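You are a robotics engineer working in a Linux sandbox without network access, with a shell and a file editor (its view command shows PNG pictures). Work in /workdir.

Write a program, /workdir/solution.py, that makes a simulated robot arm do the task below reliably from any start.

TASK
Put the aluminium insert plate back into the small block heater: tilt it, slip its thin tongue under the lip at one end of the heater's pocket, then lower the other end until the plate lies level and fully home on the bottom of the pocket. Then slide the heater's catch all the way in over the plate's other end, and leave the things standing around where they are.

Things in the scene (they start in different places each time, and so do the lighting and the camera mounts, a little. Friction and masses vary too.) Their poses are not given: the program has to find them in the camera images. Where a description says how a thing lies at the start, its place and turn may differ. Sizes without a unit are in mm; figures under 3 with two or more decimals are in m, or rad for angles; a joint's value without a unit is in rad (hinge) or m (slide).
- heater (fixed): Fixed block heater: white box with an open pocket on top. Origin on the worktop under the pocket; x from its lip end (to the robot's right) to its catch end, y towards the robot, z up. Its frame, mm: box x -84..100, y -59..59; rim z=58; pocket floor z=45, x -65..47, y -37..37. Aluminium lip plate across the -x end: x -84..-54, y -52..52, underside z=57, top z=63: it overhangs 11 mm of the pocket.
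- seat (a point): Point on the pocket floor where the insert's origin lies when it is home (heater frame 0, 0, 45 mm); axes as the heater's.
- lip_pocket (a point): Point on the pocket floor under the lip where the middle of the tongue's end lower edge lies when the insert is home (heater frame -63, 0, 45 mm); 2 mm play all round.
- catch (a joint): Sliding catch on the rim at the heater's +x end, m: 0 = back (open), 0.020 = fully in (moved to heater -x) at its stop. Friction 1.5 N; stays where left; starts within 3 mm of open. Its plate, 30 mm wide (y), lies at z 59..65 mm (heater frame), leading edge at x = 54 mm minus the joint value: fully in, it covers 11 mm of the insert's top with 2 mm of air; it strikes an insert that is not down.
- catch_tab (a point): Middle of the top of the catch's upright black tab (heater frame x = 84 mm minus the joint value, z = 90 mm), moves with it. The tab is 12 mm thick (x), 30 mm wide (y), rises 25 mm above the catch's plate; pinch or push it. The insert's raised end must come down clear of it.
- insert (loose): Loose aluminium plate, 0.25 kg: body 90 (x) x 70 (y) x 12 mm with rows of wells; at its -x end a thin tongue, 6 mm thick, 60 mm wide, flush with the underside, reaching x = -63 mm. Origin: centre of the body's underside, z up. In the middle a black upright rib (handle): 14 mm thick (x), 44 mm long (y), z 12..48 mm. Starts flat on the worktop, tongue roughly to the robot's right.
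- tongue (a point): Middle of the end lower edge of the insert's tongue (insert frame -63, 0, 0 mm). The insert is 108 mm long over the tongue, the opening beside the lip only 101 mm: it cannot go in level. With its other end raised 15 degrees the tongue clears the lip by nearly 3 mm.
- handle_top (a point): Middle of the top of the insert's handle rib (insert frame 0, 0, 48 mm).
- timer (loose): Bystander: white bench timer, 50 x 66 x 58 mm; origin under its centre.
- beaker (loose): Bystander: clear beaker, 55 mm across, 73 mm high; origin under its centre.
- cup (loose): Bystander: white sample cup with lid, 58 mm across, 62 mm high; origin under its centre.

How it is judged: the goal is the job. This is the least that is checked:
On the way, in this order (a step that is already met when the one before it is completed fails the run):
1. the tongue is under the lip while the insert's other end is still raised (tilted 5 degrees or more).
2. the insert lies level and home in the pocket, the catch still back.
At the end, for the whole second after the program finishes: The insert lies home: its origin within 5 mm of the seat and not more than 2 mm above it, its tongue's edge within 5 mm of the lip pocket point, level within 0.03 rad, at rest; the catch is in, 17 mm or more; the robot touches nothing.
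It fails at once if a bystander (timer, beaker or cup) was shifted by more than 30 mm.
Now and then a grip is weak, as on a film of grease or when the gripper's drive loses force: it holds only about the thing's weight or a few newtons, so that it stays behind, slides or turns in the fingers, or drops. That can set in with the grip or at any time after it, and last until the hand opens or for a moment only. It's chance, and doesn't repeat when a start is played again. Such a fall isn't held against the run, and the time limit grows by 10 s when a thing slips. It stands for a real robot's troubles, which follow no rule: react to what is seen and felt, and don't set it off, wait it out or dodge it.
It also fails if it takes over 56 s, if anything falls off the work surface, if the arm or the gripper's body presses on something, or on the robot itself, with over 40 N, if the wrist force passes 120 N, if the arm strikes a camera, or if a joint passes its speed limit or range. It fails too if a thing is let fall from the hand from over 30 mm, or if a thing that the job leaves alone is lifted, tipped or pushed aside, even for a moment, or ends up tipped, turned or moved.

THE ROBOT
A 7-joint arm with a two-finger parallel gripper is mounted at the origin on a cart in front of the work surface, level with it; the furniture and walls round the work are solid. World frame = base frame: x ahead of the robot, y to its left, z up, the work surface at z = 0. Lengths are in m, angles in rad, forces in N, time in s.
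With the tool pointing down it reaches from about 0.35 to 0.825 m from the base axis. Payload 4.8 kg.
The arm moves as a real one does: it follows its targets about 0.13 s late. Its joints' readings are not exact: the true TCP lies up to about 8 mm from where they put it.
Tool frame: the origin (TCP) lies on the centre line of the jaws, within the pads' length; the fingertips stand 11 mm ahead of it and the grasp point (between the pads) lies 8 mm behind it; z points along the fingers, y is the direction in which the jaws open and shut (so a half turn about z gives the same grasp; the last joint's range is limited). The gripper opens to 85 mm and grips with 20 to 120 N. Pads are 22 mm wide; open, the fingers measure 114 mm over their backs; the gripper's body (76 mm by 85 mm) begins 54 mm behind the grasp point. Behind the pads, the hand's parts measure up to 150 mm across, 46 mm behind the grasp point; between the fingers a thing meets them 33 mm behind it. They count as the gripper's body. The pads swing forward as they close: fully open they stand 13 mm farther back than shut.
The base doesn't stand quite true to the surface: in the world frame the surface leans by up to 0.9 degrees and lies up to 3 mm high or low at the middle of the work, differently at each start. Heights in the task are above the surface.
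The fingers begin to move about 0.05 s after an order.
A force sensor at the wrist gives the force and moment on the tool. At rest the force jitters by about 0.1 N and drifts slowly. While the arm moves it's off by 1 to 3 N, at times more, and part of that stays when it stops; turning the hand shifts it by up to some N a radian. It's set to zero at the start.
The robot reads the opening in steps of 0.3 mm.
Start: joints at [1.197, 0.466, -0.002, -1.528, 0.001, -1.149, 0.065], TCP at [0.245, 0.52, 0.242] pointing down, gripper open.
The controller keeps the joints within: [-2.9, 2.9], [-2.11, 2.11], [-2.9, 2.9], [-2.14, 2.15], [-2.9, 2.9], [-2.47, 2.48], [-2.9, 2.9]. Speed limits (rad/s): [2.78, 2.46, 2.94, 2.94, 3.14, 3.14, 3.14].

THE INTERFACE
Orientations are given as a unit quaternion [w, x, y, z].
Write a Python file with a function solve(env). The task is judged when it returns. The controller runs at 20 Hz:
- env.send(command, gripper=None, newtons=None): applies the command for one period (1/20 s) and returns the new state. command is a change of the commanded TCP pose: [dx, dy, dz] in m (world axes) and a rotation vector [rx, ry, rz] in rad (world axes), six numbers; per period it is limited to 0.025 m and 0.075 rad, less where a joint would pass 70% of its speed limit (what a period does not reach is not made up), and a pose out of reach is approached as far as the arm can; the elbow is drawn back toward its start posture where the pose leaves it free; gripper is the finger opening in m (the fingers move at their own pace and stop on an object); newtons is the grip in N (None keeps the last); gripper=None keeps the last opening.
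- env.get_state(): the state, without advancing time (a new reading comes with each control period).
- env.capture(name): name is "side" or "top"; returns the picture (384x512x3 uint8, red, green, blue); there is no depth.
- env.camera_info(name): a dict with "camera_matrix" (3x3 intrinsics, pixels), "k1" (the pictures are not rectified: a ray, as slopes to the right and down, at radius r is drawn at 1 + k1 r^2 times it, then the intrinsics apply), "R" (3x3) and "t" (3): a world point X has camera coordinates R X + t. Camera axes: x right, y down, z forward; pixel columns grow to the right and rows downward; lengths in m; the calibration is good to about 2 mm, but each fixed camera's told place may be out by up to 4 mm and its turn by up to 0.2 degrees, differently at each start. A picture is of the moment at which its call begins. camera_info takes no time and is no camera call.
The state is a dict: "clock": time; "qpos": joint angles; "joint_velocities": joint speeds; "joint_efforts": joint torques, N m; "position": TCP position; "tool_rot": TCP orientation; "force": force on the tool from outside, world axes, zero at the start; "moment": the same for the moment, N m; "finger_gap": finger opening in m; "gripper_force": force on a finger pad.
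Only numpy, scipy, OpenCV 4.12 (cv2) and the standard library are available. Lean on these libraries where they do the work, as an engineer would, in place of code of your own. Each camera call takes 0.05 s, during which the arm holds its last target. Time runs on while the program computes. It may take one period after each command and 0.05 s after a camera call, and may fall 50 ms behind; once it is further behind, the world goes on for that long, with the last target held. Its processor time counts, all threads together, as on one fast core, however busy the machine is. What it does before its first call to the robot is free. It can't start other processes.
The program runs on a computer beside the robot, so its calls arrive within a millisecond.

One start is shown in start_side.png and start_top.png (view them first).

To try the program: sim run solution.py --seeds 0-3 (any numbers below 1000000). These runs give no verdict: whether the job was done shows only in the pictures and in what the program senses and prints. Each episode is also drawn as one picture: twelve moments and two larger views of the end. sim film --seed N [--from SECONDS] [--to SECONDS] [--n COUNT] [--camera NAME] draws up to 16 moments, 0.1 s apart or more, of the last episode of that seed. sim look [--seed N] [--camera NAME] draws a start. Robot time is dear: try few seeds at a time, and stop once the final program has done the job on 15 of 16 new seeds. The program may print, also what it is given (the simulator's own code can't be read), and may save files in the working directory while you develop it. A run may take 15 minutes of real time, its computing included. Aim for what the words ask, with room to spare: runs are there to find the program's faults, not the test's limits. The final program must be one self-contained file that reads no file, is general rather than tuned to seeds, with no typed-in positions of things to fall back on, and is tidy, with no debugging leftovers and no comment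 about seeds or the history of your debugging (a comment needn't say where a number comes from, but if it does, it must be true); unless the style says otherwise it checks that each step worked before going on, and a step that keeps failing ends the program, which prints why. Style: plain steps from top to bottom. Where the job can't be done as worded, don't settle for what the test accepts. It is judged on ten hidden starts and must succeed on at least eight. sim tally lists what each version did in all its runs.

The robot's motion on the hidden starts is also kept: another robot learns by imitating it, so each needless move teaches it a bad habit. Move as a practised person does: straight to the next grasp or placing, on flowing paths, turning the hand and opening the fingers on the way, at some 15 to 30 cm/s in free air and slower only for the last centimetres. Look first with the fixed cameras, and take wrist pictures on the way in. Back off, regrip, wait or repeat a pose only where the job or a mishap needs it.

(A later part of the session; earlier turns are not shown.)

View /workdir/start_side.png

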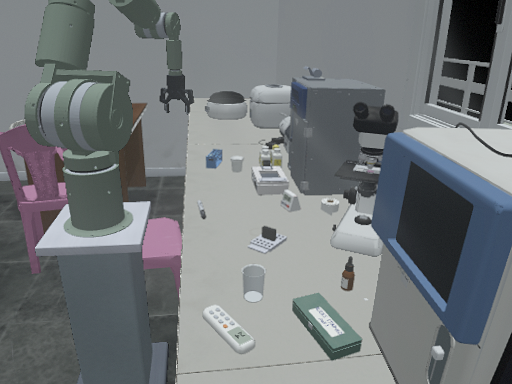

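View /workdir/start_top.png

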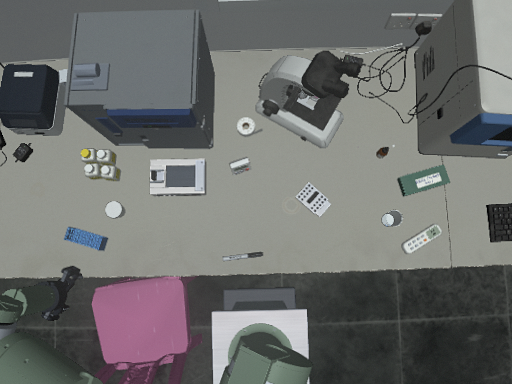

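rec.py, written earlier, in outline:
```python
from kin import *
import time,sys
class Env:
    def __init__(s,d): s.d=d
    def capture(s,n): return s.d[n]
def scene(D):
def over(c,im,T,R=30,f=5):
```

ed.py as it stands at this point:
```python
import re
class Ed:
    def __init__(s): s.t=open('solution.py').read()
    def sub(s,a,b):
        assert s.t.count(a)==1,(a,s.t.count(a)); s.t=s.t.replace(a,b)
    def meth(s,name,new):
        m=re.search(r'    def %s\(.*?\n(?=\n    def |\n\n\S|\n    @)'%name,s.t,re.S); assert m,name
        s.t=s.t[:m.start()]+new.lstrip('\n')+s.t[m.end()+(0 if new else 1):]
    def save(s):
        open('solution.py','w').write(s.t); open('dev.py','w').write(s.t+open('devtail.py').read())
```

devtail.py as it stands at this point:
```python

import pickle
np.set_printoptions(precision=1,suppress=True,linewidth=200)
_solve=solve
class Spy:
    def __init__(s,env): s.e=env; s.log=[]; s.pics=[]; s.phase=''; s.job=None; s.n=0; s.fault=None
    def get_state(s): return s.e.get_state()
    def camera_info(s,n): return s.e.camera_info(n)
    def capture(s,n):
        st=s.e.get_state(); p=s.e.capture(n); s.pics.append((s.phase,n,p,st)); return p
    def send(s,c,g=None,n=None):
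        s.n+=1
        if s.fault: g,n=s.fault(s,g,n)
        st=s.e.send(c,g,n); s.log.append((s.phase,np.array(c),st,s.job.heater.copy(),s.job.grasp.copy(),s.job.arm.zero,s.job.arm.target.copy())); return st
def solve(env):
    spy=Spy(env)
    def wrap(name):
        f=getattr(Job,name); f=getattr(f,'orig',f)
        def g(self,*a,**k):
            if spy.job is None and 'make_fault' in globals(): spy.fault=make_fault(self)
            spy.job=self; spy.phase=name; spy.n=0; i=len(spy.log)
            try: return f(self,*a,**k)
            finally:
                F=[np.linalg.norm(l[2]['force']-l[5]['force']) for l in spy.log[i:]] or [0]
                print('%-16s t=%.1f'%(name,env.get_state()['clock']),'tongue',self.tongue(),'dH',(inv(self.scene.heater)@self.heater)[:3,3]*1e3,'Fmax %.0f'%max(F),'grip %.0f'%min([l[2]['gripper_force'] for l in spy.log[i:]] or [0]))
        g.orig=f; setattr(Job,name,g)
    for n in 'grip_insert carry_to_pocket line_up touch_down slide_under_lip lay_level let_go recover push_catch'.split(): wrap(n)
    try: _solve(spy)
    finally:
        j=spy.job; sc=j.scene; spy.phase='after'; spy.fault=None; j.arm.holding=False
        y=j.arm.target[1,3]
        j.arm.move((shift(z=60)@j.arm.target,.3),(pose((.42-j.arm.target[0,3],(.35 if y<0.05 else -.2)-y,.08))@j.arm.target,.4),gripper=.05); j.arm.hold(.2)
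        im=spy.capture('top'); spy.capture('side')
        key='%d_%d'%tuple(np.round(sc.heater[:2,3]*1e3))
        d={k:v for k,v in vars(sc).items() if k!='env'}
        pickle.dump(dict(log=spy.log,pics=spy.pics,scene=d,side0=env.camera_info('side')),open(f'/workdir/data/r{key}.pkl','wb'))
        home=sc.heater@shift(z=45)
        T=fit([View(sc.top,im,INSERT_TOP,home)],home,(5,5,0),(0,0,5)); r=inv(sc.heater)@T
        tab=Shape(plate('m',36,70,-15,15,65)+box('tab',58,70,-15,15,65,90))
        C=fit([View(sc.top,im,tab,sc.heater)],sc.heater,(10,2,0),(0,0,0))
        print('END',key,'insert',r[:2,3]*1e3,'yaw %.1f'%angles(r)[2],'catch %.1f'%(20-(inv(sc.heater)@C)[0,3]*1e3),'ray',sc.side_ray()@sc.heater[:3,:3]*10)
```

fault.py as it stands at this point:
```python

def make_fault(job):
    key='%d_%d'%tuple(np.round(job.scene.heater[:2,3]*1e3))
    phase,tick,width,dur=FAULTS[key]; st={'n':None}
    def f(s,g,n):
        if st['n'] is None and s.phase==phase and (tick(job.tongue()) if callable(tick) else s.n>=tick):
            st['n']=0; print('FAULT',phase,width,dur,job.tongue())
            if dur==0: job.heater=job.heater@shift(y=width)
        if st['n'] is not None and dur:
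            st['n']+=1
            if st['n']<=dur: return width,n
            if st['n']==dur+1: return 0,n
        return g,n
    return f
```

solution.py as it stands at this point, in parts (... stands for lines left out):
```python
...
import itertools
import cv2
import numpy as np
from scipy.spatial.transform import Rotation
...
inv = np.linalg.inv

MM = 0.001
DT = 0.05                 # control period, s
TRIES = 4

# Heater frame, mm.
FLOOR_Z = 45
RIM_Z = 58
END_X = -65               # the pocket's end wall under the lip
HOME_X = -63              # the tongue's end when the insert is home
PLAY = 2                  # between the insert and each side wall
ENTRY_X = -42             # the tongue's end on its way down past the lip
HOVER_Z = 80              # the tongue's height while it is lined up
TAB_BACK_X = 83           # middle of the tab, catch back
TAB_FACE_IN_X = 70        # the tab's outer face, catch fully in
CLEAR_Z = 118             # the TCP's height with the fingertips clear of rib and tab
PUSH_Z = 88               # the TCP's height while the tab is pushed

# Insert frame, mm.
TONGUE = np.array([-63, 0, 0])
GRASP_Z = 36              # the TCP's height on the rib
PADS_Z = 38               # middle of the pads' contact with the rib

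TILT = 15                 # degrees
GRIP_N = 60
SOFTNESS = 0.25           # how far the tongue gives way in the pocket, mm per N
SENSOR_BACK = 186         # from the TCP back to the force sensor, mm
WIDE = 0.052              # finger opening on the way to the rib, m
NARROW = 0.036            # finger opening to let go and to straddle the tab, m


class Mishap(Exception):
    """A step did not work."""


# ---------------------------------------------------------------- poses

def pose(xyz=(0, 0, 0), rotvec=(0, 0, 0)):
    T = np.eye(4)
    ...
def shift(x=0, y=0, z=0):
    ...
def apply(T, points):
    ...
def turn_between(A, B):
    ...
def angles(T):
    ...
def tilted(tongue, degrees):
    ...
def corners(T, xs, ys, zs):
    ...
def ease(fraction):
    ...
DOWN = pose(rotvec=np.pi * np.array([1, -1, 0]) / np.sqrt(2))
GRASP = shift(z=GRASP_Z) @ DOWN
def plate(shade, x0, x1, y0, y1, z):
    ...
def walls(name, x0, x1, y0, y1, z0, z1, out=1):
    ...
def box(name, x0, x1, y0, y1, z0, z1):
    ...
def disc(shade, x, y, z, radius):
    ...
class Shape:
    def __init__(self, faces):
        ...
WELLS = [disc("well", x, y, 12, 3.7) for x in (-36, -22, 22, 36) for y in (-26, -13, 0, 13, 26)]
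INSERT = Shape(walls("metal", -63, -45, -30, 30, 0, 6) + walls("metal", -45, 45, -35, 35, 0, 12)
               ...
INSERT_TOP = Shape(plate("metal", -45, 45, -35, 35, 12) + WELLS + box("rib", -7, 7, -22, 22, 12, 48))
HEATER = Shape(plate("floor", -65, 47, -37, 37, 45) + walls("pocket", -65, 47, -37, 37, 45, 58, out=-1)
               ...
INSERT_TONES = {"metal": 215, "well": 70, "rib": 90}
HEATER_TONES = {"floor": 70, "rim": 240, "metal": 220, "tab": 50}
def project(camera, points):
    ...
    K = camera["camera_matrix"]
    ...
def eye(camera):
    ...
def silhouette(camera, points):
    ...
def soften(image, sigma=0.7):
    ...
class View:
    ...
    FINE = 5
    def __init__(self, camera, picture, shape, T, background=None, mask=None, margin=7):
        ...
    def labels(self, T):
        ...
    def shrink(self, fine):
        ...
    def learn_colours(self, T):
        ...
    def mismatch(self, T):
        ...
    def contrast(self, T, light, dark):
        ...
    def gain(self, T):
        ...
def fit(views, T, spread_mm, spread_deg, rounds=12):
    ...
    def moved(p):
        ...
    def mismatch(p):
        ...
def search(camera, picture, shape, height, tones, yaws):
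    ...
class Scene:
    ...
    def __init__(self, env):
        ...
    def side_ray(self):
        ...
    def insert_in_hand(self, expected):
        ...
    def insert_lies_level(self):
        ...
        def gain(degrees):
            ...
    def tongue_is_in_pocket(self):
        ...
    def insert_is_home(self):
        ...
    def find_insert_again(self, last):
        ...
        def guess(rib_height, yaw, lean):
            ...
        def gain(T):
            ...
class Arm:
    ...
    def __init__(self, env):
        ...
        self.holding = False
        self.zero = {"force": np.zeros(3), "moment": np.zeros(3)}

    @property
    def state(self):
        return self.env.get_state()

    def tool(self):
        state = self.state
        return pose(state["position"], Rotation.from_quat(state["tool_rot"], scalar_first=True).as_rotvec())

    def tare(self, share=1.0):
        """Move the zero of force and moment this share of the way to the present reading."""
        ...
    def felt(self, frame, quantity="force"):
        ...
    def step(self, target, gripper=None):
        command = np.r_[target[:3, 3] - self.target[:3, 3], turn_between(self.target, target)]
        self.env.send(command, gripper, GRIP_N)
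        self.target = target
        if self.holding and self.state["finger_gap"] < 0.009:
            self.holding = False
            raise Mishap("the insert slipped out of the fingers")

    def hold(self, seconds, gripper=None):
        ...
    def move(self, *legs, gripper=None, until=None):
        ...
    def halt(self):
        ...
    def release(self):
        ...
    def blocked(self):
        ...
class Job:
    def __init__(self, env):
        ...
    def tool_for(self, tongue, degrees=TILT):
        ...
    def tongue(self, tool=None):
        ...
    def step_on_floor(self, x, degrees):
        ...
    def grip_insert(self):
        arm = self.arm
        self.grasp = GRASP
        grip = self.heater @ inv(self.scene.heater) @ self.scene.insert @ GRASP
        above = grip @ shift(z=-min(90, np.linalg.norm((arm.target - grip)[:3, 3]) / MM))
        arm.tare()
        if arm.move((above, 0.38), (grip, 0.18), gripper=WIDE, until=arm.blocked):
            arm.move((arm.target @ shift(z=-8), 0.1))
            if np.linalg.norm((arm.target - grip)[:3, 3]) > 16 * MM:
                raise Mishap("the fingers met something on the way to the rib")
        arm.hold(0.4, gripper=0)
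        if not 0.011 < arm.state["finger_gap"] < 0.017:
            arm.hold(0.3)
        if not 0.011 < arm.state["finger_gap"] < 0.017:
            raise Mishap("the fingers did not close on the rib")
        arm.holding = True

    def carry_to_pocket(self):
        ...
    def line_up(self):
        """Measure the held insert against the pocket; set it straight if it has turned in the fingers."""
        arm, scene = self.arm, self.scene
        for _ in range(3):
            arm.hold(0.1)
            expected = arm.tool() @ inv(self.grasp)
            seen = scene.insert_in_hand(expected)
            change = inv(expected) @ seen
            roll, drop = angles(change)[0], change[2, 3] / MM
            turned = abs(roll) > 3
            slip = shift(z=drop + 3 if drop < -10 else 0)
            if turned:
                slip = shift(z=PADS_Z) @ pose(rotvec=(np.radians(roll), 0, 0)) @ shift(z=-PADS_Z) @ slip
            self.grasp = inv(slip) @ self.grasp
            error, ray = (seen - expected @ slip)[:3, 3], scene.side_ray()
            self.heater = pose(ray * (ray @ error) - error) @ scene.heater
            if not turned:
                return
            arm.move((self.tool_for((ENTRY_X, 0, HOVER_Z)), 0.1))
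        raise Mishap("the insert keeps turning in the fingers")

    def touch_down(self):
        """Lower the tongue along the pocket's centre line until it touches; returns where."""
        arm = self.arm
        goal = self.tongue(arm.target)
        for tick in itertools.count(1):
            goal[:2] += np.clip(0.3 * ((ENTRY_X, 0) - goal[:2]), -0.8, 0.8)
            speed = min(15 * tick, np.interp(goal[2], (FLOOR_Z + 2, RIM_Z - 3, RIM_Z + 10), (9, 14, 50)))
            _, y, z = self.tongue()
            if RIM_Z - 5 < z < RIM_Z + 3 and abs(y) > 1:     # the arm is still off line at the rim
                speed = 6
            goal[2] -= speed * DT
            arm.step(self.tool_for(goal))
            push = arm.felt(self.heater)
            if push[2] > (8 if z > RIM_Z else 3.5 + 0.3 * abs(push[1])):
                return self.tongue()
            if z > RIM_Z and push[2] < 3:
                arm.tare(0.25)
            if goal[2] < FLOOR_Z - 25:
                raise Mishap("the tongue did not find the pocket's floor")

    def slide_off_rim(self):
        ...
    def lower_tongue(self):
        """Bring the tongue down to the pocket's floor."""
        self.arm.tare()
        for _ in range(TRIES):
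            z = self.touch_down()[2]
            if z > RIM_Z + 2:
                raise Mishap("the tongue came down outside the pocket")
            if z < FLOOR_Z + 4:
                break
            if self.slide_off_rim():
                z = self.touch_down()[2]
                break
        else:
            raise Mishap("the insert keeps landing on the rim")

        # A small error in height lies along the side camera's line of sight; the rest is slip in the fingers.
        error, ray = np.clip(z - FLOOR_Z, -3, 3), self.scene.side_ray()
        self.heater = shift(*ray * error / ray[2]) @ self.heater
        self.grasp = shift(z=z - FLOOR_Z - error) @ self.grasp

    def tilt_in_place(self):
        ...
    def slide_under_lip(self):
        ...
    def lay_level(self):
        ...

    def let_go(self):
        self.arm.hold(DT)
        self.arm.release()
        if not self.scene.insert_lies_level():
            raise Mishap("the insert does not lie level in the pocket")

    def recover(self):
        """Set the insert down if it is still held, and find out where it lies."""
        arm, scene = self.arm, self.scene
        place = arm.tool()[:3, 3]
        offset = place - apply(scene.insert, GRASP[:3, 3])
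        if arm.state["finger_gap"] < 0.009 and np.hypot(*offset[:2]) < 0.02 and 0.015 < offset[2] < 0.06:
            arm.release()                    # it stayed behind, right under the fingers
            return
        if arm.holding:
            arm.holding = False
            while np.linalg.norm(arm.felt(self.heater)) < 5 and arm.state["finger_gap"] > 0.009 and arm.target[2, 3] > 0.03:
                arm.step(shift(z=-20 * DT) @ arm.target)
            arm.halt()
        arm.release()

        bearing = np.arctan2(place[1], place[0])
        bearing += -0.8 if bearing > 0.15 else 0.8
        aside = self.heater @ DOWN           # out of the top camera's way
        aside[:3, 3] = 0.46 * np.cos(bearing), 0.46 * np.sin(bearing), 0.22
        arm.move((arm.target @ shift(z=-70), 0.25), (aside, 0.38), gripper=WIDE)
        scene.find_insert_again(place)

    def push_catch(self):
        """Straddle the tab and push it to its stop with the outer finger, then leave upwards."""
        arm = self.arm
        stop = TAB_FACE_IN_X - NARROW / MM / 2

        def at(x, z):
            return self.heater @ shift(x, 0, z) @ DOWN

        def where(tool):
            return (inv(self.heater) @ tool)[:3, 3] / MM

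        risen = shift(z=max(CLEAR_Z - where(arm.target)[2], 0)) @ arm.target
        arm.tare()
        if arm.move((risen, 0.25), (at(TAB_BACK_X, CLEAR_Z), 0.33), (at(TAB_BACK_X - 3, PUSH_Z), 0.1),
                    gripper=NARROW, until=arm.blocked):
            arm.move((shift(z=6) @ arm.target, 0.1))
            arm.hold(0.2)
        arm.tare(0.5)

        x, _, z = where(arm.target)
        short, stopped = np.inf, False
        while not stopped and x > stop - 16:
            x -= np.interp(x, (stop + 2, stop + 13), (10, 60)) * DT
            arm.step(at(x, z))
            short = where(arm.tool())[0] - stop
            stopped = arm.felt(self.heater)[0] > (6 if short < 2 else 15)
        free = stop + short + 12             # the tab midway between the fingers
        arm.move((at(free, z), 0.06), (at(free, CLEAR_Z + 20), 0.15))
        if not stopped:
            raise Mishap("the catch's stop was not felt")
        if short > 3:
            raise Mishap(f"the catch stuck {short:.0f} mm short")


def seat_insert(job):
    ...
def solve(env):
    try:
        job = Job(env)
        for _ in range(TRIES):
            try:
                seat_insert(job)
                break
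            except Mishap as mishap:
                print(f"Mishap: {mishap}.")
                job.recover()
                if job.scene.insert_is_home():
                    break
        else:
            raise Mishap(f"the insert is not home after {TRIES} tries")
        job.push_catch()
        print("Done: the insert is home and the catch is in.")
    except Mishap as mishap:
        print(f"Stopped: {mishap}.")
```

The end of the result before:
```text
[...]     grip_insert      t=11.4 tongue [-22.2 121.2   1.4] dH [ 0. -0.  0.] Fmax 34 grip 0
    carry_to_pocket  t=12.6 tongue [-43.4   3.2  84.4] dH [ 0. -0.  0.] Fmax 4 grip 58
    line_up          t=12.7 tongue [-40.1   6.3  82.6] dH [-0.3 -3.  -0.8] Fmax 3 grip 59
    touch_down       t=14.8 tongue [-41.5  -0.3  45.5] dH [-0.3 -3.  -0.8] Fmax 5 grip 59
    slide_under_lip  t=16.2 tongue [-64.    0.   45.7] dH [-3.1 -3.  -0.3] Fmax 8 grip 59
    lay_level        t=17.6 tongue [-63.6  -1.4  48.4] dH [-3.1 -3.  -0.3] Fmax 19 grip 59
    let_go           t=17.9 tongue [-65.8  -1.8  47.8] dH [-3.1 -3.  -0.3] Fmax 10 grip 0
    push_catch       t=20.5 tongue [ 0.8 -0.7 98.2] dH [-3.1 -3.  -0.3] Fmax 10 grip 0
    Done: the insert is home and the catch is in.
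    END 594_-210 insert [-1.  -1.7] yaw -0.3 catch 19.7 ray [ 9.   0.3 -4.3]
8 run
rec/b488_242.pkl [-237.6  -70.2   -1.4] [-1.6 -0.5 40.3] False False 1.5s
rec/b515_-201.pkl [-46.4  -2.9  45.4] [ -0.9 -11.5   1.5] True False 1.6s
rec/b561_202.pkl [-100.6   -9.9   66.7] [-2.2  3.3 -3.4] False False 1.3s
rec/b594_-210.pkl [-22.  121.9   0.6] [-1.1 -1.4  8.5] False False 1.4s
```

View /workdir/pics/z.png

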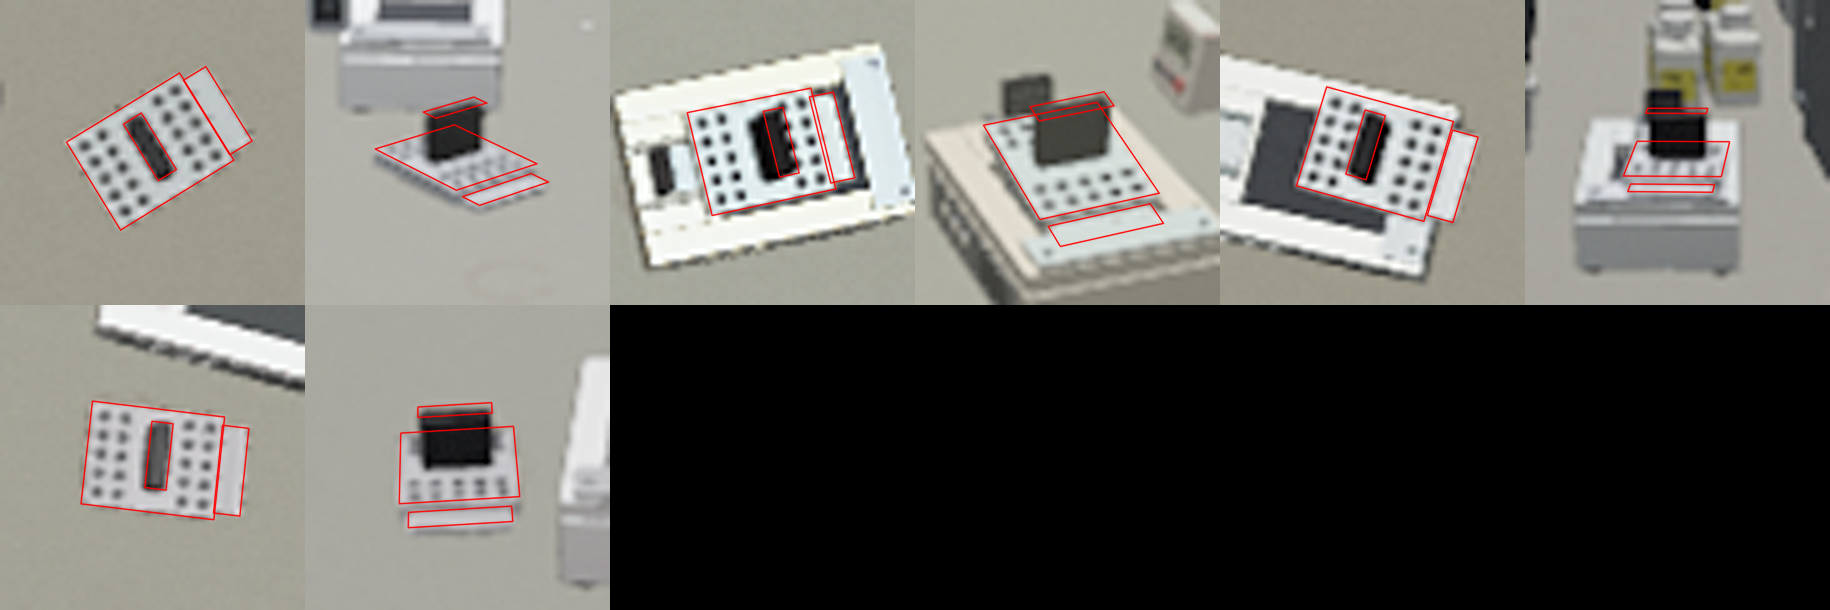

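```bash
cd /workdir; OMP_NUM_THREADS=1 python3 - <<'E'
from rec import *
for k in('462_-318','562_-263','594_-210','407_267'):
    L=pickle.load(open(f'data/r{k}.pkl','rb'))['log']; i=[l[0] for l in L].index('carry_to_pocket'); S=L[i-10:i+6]
    print(k);print(' z ',np.array([l[2]['position'][2]*1e3 for l in S]));print(' Fz',np.array([l[2]['force'][2] for l in S]));print(' gap',np.array([l[2]['finger_gap']*1e3 for l in S]))
ims=[]
for f in sorted(glob.glob('data/r*.pkl')):
    D=pickle.load(open(f,'rb')); s=scene(D)
    p=[p for p in D['pics'] if p[0]=='line_up'][0]; s.env=Env({'side':p[2]}); E=tool(p[3])@inv(GRASP); T=s.insert_in_hand(E); c=inv(E)@T
    ims.append(over(s.side,p[2],T,R=24,f=6))
    o=''
    for p in [p for p in D['pics'] if p[0]=='let_go']:
        home=s.heater@shift(z=45); fingers=silhouette(s.side,corners(home,(-28,28),(-20,20),(22,120)))
        v=View(s.side,p[2],INSERT_TOP,home,s.empty_side,~fingers)
        o=np.array([max(v.gain(s.heater@tilted((-64,y,45),d)) for y in(-2,0,2)) for d in(0,7,11,15)])/1e3
    print(f,c[:3,3]*1e3,angles(c)[0].round(1),o)
sheet(ims,6)
E
```

View /workdir/pics/z.png

```text
462_-318
 z  [50.  44.6 40.6 38.2 37.2 36.9 36.6 36.3 36.3 36.5 36.5 36.5 36.9 38.7 42.1 47.8]
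 Fz [ 0.8  0.6  0.5 -0.5 -1.  -0.5 -0.7  1.6 50.9  3.   3.4  1.1 -3.1 -3.6 -4.1 -4.5]
 gap [51.9 51.9 51.9 46.1 38.7 31.3 23.9 16.2 13.  12.7 12.7 12.7 12.7 12.7 12.7 12.7]
562_-263
 z  [48.8 43.6 39.8 37.6 36.8 36.4 36.  35.8 35.9 36.  36.1 36.2 36.9 38.8 42.5 48.3]
 Fz [-1.2 -0.8 -0.4 -0.7 -0.4 -0.2  0.1  1.2 34.5 -1.5 -2.  -2.4 -3.1 -3.1 -3.4 -4.1]
 gap [51.9 51.9 51.9 46.1 38.7 31.3 23.9 16.2 12.5 12.5 12.5 12.5 12.5 12.5 12.5 12.5]
594_-210
 z  [49.7 44.3 40.3 37.8 36.8 36.3 35.9 35.7 35.8 36.  36.1 36.3 37.  39.  42.7 48.6]
 Fz [ 0.6 -0.4 -0.  -0.3 -0.3  0.   6.2  0.9 28.9 -2.  -2.3 -2.5 -3.1 -3.1 -3.9 -4.3]
 gap [51.9 51.9 51.9 46.1 38.7 31.3 23.9 16.2 12.7 12.7 12.7 12.7 12.7 12.7 12.7 12.7]
407_267
 z  [47.2 41.6 37.9 36.  35.2 34.7 34.6 34.8 35.2 35.8 36.3 36.9 37.9 40.1 44.3 50.7]
 Fz [-1.2 -1.7 -1.3 -0.5 -0.1 -0.2  2.2 -0.7 -3.5 -3.2 -3.6 -3.6 -3.6 -4.  -5.1 -5.4]
 gap [51.9 51.9 51.9 46.1 38.7 31.3 23.9 16.2 12.5 12.5 12.5 12.5 12.5 12.5 12.5 12.5]
data/r391_-291.pkl [ 0.  -1.8  9.1] 0.0 [58.  47.4 42.7 39.5]
data/r407_267.pkl [ 0.  -1.   0.2] 0.0 [12.9 11.1 10.1  9.1]
data/r430_219.pkl [ 0.  -1.6  1.2] 0.1 [12.4 10.6  9.4  7.8]
data/r432_-172.pkl [0.  3.  4.6] -0.0 [43.4 39.5 37.3 35.5]
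data/r462_-318.pkl [ 0.   3.9 -8.7] 0.4 [39.5 33.  29.5 27.3]
data/r475_-184.pkl [-0.   1.2  0.2] 0.1 [44.8 41.2 37.9 35.3]
data/r488_242.pkl [-0.   2.7 -0. ] -0.2 [11.9  9.1  8.2  7.6]
data/r489_-123.pkl [ 0.  -1.   0.9] -0.2 [36.2 33.7 32.  30.9]
data/r514_60.pkl [ 0.  -1.2 -0.7] 0.6 [23.1 18.7 16.2 15.5]
data/r515_-201.pkl [ 0.  -1.1 -5.9] -0.2 [49.9 43.5 41.1 37.8]
data/r517_152.pkl [ 0.   1.1 -1.8] -0.9 [14.4 12.4 11.8 10.8]
data/r532_28.pkl [ 0.  -2.7  0.2] -1.0 [25.2 21.  18.8 17.7]
data/r561_202.pkl [-0.   1.4 -0.4] 0.9 [19.5 16.5 15.6 14.7]
data/r562_-263.pkl [ 0.  -1.3 -1.8] -0.7 [33.6 28.6 25.9 24.4]
data/r576_307.pkl [-0.   2.1  7.5] -1.0 [8.6 7.  5.2 3. ]
data/r594_-210.pkl [0.  3.  1.1] 1.1 [42.9 37.  33.4 31.3]
data/r599_193.pkl [ 0.  -0.9  4.4] 0.3 [10.6  8.7  7.1  5.3]
```

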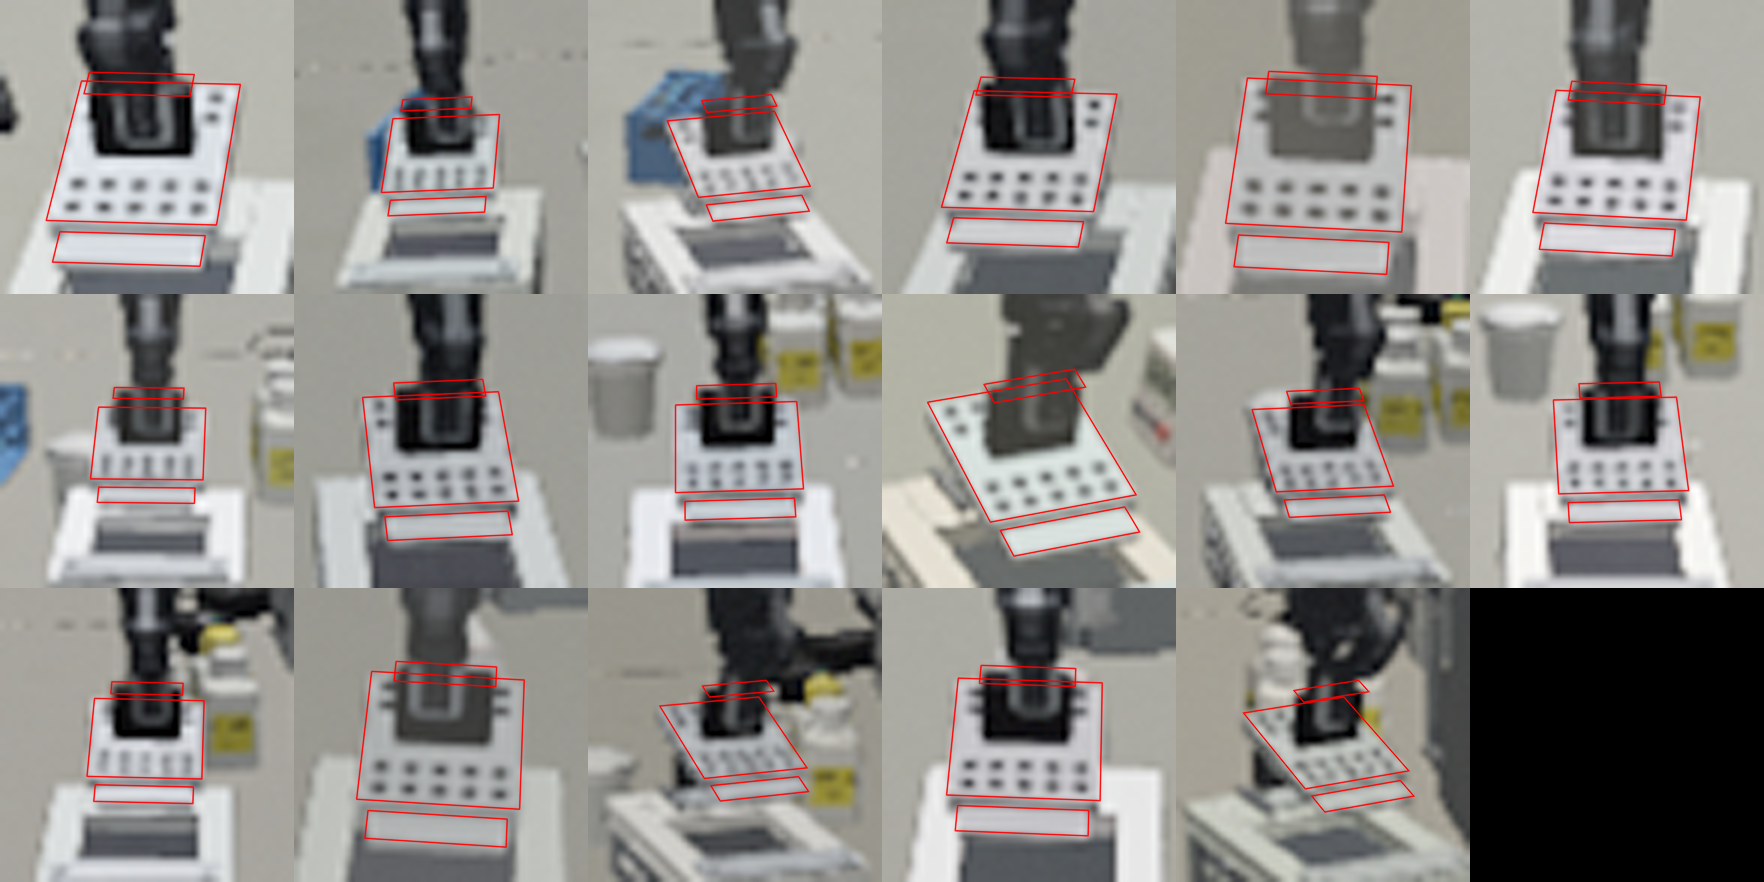

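```bash
cd /workdir; export OMP_NUM_THREADS=1; python3 - <<'E'
from rec import *
L=pickle.load(open('rec/a432_-172.pkl','rb'))['log']
S=[l for l in L if 14.9<l[2]['clock']<15.6]
print([(round(l[2]['gripper_force']),round(l[2]['finger_gap']*1e3,1),round(l[2]['force'][2],1).item()) for l in S])
from ed import *
e=Ed()
e.sub("GRIP_N = 60\n","CLOSE_N = 30              # the fingers close softly,\nGRIP_N = 60               # then hold firmly\n")
e.sub("gripper, GRIP_N)","gripper, GRIP_N if self.holding else CLOSE_N)")
e.sub("NARROW = 0.036 ","NARROW = 0.040 ")
e.sub("RIM_Z = 58\n","RIM_Z = 58\n")
e.sub('''straddle the tab, m
''','''straddle the tab, m
EMPTY_GAP = 0.009         # fingers closer than this have lost the rib, m
LOOSE_GAP = 0.017         # fingers wider than this do not lie flat on it, m
''')
e.sub('''        if self.holding and self.state["finger_gap"] < 0.009:
            self.holding = False
            raise Mishap("the insert slipped out of the fingers")
''','''        if self.holding and self.gap < EMPTY_GAP:
            raise Mishap("the insert slipped out of the fingers")
        if self.holding and self.gap > LOOSE_GAP:
            raise Mishap("the grip gave way")
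''')
e.sub('''    def tool(self):''','''    @property
    def gap(self):
        return self.state["finger_gap"]

    def tool(self):''')
e.sub('''        if not 0.011 < arm.state["finger_gap"] < 0.017:
            arm.hold(0.3)
        if not 0.011 < arm.state["finger_gap"] < 0.017:
''','''        if arm.gap > LOOSE_GAP:
            arm.hold(0.3)
        if not EMPTY_GAP < arm.gap < LOOSE_GAP:
''')
e.sub('arm.state["finger_gap"] < 0.009 and','arm.gap < EMPTY_GAP and')
e.sub('''        if arm.holding:
            arm.holding = False
            while np.linalg.norm(arm.felt(self.heater)) < 5 and arm.state["finger_gap"] > 0.009 and arm.target[2, 3] > 0.03:
                arm.step(shift(z=-20 * DT) @ arm.target)
            arm.halt()
''','''        if arm.holding and arm.gap > EMPTY_GAP:
            self.set_down()
''')
e.sub('''    def recover(self):''','''    def set_down(self):
        """Lower the held insert until something carries it, unless its tongue is on the pocket's floor already."""
        arm = self.arm
        arm.holding = False
        arm.halt()
        if np.all(np.abs(self.tongue() - (HOME_X, 0, FLOOR_Z)) < (30, 10, 6)):
            return
        while abs(arm.felt(self.heater)[2]) < 5 and arm.gap > EMPTY_GAP and arm.target[2, 3] > GRASP_Z * MM:
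            arm.step(shift(z=-18 * DT) @ arm.target)
        arm.halt()

    def recover(self):''')
e.sub('''        while abs(arm.felt(self.heater)[2]) < 5 and''','''        arm.hold(0.3)
        while abs(arm.felt(self.heater)[2]) < 6 and''')
e.sub("shift(z=drop + 3 if drop < -10 else 0)","shift(z=drop if drop < -5 else 0)")
e.sub("[2]) > 12","[2]) > 14")
e.meth('push_catch','''
    def push_tab(self, opening, start_x, height):
        """Straddle the tab, push it with the outer finger until it stops, and leave upwards.

        Returns how many mm short of fully in it stopped, or None if no stop was felt.
        """
        arm = self.arm
        stop = TAB_FACE_IN_X - NARROW / MM / 2

        # Large corrections to the heater's place come from the insert's seat in the fingers, not from the arm.
        correction = (inv(self.scene.heater) @ self.heater)[:3, 3] / MM
        heater = self.scene.heater @ shift(*np.clip(correction, (-7, -4, -4), (7, 4, 1)))

        def at(x, z):
            return heater @ shift(x, 0, z) @ DOWN

        def where(tool):
            return (inv(heater) @ tool)[:3, 3] / MM

        risen = shift(z=max(CLEAR_Z - where(arm.target)[2], 0)) @ arm.target
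        arm.tare()
        if arm.move((risen, 0.25), (at(start_x, CLEAR_Z), 0.33), (at(start_x - 3, height), 0.1),
                    gripper=opening, until=arm.blocked):
            arm.move((shift(z=6) @ arm.target, 0.1))
            arm.hold(0.2)
        arm.tare(0.5)

        x, _, z = where(arm.target)
        short = None
        while short is None and x > stop - 16:
            x -= np.interp(x, (stop + 2, stop + 13), (11, 60)) * DT
            arm.step(at(x, z), NARROW)
            left = where(arm.tool())[0] - stop
            if arm.felt(heater)[0] > (6 if left < 2 else 15):
                short = left
        free = where(arm.tool())[0] + 12     # the tab is then between the fingers, touching neither
        arm.move((at(free, z), 0.06), (at(free, CLEAR_Z + 15), 0.15))
        return short

    def close_catch(self):
        short = self.push_tab(NARROW, TAB_BACK_X, PUSH_Z)
        if short is None:                    # missed: open wide enough for the tab's whole travel, and reach lower
            short = self.push_tab(WIDE, TAB_BACK_X - 6, PUSH_Z - 5)
        if short is None:
            raise Mishap("the catch's stop was not felt")
        if short > 5:
            raise Mishap(f"the catch stuck {short:.0f} mm short")
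''')
e.sub("job.push_catch()","job.close_catch()")
e.save()
E
sed -i 's/recover push_catch/recover push_tab/' devtail.py; sed -i 's/push_c/push_t/' summ.py; sed -i 's/push_catch/push_tab/;s/-52/-50/' st.py
cp solution.py keep.py; sed -i 's/22, 12, 48)/22, 12, 45)/' solution.py; python3 rec.py 'rec/*'; cp keep.py solution.py
```

```text
[(0, 23.9, -0.3), (0, 16.2, -0.0), (58, 13.0, 13.5), (58, 12.7, 6.7), (58, 12.7, 1.2), (58, 12.7, -2.0), (59, 12.7, -1.6), (58, 12.7, -4.3), (58, 12.7, -7.4), (58, 12.5, -5.9), (58, 11.9, -5.2), (58, 10.1, -4.0), (0, 2.1, -0.1), (0, 0.0, 0.9)]
rec/a391_-291.pkl [-65.    1.8  46.9] [ 0.7  0.1 -0. ] True True 1.6s
rec/a432_-172.pkl [-64.8   1.7  47.6] [1.2 0.4 0.1] True True 1.7s
rec/a475_-184.pkl [-65.3   2.1  48.4] [ 0.7  1.5 -0.1] True True 1.7s
rec/a475_-184.pkl [-40.5  -1.2  45.8] [ -0.  -12.1   0.2] True False 1.7s
rec/a514_60.pkl [-64.9  -2.2  46.8] [-0.8 -0.8  0.2] True True 1.4s
rec/a517_152.pkl [-64.7  -2.7  45.9] [-3.5 -1.1  0.1] True True 1.3s
rec/b488_242.pkl [-237.6  -70.1   -1.8] [-1.1 -0.7 40.4] False False 1.5s
rec/b515_-201.pkl [-46.4  -2.9  45.6] [ -0.8 -11.5   1.5] True False 1.7s
rec/b561_202.pkl [-100.7   -9.9   67.2] [-2.4  3.7 -3.4] False False 1.4s
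rec/b594_-210.pkl [-22.  122.    0.1] [-0.8 -1.9  8.5] False False 1.5s
```

```bash
cd /workdir; python3 -c "
from ed import *
Ed().save()"; sed -i "s/            st\['n'\]+=1/            st['n']+=1\n            if g and g>.03: st['n']=10**6/" fault.py
(cat dev.py fault.py; cat <<'E'
FAULTS={'462_-318':('carry_to_pocket',25,.0155,1),'432_-172':('carry_to_pocket',40,.0138,999),'599_193':('touch_down',25,.0139,999),'391_-291':('carry_to_pocket',1,.0148,9),'517_152':('lay_level',6,.024,4)}
E
) > e.py; sim run e.py --seeds 0-3,10 > log; grep -v drawn log | cut -c1-130; for k in $(grep END log | awk '{print $2}'); do cp data/r$k.pkl rec/c$k.pkl; done
```

```text
seed 0: ran (17.27 s, 0.12 s of it while the program computed)
  peaks (forces smoothed over 0.04 s; joint_speed as a share of its limit): {'wrist_N': 19.73, 'joint_speed': 0.29}
  printed:
    grip_insert      t=2.8 tongue [431.7 -28.   -0.6] dH [0. 0. 0.] Fmax 8 grip 0
    FAULT carry_to_pocket 0.0138 999 [ 93.2  -9.8 117.4]
    carry_to_pocket  t=5.6 tongue [-42.   -4.8  91.7] dH [0. 0. 0.] Fmax 12 grip 9
    line_up          t=5.8 tongue [-39.2   5.8  80.3] dH [-1.1 -3.3 -3.5] Fmax 10 grip 9
    touch_down       t=7.8 tongue [-41.6  -0.2  44.3] dH [-1.1 -3.3 -3.5] Fmax 4 grip 9
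    slide_under_lip  t=8.9 tongue [-64.   -0.3  46.5] dH [ 0.8 -3.1 -4.2] Fmax 16 grip 8
    lay_level        t=10.3 tongue [-64.1  -3.2  47.9] dH [ 0.8 -3.1 -4.2] Fmax 12 grip 8
    let_go           t=10.6 tongue [-64.7   0.1  46.2] dH [ 0.8 -3.1 -4.2] Fmax 3 grip 0
    push_tab         t=13.6 tongue [-1.5  1.5 93.1] dH [ 0.8 -3.1 -4.2] Fmax 21 grip 0
    Done: the insert is home and the catch is in.
    END 432_-172 insert [ 0.3 -0.9] yaw 0.2 catch 19.3 ray [ 8.9  1.6 -4.2]
seed 1: ran (18.49 s, 0.19 s of it while the program computed)
  peaks (forces smoothed over 0.04 s; joint_speed as a share of its limit): {'wrist_N': 25.28, 'joint_speed': 0.3}
  printed:
    grip_insert      t=4.3 tongue [-390.4  219.5    0.4] dH [0. 0. 0.] Fmax 9 grip 0
    carry_to_pocket  t=6.6 tongue [-42.1  -0.6  88.3] dH [0. 0. 0.] Fmax 9 grip 65
    line_up          t=6.8 tongue [-41.   -3.8  85.1] dH [-0.6  1.6 -3.5] Fmax 6 grip 65
    FAULT touch_down 0.0139 999 [-41.7  -0.7  52.6]
    touch_down       t=8.7 tongue [-41.6  -0.5  44.8] dH [-0.6  1.6 -3.5] Fmax 5 grip 4
    slide_under_lip  t=10.2 tongue [-64.   -0.3  45.9] dH [-4.3  1.4 -3.6] Fmax 10 grip 3
    lay_level        t=11.6 tongue [-64.9  -0.3  46.6] dH [-4.3  1.4 -3.6] Fmax 17 grip 3
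    let_go           t=11.9 tongue [-65.1   0.1  46. ] dH [-4.3  1.4 -3.6] Fmax 4 grip 0
    push_tab         t=14.7 tongue [-2.6 -1.8 95.6] dH [-4.3  1.4 -3.6] Fmax 25 grip 0
    Done: the insert is home and the catch is in.
    END 599_193 insert [-1.7 -1.1] yaw 0.4 catch 21.4 ray [ 8.4 -4.1 -3.5]
seed 2: ran (31.85 s, 3.3 s of it while the program computed)
  peaks (forces smoothed over 0.04 s; joint_speed as a share of its limit): {'wrist_N': 14.83, 'joint_speed': 0.37}
  printed:
    grip_insert      t=3.5 tongue [518.9  44.1  -0.2] dH [0. 0. 0.] Fmax 5 grip 0
    FAULT carry_to_pocket 0.0148 9 [518.9  44.1  -0.2]
    carry_to_pocket  t=4.0 tongue [513.6  47.9  69.9] dH [0. 0. 0.] Fmax 4 grip 0
    Mishap: the insert slipped out of the fingers.
    recover          t=7.8 tongue [ 93.7  -8.6 184.4] dH [0. 0. 0.] Fmax 5 grip 0
    grip_insert      t=10.3 tongue [521.5  42.7   8.4] dH [0. 0. 0.] Fmax 4 grip 0
    carry_to_pocket  t=10.6 tongue [517.9  46.   22.1] dH [0. 0. 0.] Fmax 4 grip 0
    Mishap: the insert slipped out of the fingers.
    recover          t=14.4 tongue [ 94.8  -8.7 184.6] dH [0. 0. 0.] Fmax 4 grip 0
    grip_insert      t=17.0 tongue [525.9  39.2   8.7] dH [0. 0. 0.] Fmax 3 grip 0
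    carry_to_pocket  t=20.3 tongue [-43.9  -4.9  94.2] dH [0. 0. 0.] Fmax 7 grip 63
    line_up          t=20.5 tongue [-41.    1.1  75. ] dH [0.9 1.  1.9] Fmax 5 grip 63
    touch_down       t=22.0 tongue [-41.6  -0.4  47.6] dH [0.9 1.  1.9] Fmax 6 grip 63
    slide_under_lip  t=23.2 tongue [-64.   -0.2  45.9] dH [-1.8  0.1  4.5] Fmax 9 grip 63
    lay_level        t=24.6 tongue [-63.8  -2.4  45.1] dH [-1.8  0.1  4.5] Fmax 16 grip 63
    let_go           t=24.9 tongue [-65.8  -1.7  45.1] dH [-1.8  0.1  4.5] Fmax 19 grip 0
    push_tab         t=27.6 tongue [ 0.6 -1.  91.3] dH [-1.8  0.1  4.5] Fmax 10 grip 0
    Done: the insert is home and the catch is in.
    END 391_-291 insert [-2.2 -2.7] yaw -0.2 catch 19.3 ray [ 8.6  1.6 -4.8]
seed 3: ran (20.65 s, 1.3 s of it while the program computed)
  peaks (forces smoothed over 0.04 s; joint_speed as a share of its limit): {'wrist_N': 12.32, 'joint_speed': 0.3}
  printed:
    grip_insert      t=4.1 tongue [-366.6  106.3    0.1] dH [0. 0. 0.] Fmax 5 grip 0
    carry_to_pocket  t=6.2 tongue [-42.   -0.6  87.3] dH [0. 0. 0.] Fmax 6 grip 65
    line_up          t=6.3 tongue [-42.   -0.4  78.9] dH [ 0.3 -1.4  1.5] Fmax 3 grip 65
    touch_down       t=8.1 tongue [-41.1  -0.3  45.8] dH [ 0.3 -1.4  1.5] Fmax 4 grip 17
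    slide_under_lip  t=9.2 tongue [-64.   -0.4  46.5] dH [ 0.9 -0.9  2.3] Fmax 9 grip 13
    FAULT lay_level 0.024 4 [-64.8   0.4  46.6]
    lay_level        t=9.5 tongue [-65.2   1.9  47. ] dH [ 0.9 -0.9  2.3] Fmax 12 grip 0
    Mishap: the grip gave way.
    recover          t=12.8 tongue [-444.5  140.8  183. ] dH [ 0.9 -0.9  2.3] Fmax 5 grip 0
    push_tab         t=17.1 tongue [ 0.9 -1.6 92.7] dH [ 0.9 -0.9  2.3] Fmax 13 grip 0
    Done: the insert is home and the catch is in.
    END 517_152 insert [-1.7  0.4] yaw 0.4 catch 21.8 ray [ 9.2 -1.9 -3.4]
seed 10: ran (17.65 s, 0.35 s of it while the program computed)
  peaks (forces smoothed over 0.04 s; joint_speed as a share of its limit): {'wrist_N': 24.7, 'joint_speed': 0.32}
  printed:
    grip_insert      t=2.9 tongue [425.5  83.    0.2] dH [-0.  0.  0.] Fmax 38 grip 0
    FAULT carry_to_pocket 0.0155 1 [323.   60.7 115.7]
    carry_to_pocket  t=5.8 tongue [-42.6  -4.   88.8] dH [-0.  0.  0.] Fmax 6 grip 0
    line_up          t=6.0 tongue [-37.7   5.   69.2] dH [ 0.2 -3.9 -0.1] Fmax 4 grip 61
    touch_down       t=7.7 tongue [-41.5  -0.2  45.6] dH [ 0.2 -3.9 -0.1] Fmax 5 grip 61
    slide_under_lip  t=8.9 tongue [-64.   -0.3  46.1] dH [-1.2 -3.9  0.5] Fmax 14 grip 61
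    lay_level        t=10.3 tongue [-63.9  -1.4  45.1] dH [-1.2 -3.9  0.5] Fmax 27 grip 61
    let_go           t=10.6 tongue [-65.8  -0.9  45.4] dH [-1.2 -3.9  0.5] Fmax 10 grip 0
    push_tab         t=13.3 tongue [-0.3 -0.5 86.5] dH [-1.2 -3.9  0.5] Fmax 11 grip 0
    Done: the insert is home and the catch is in.
    END 462_-318 insert [-1.9 -2.7] yaw -0.1 catch 18.7 ray [ 8.7  0.6 -4.9]
5 run
```

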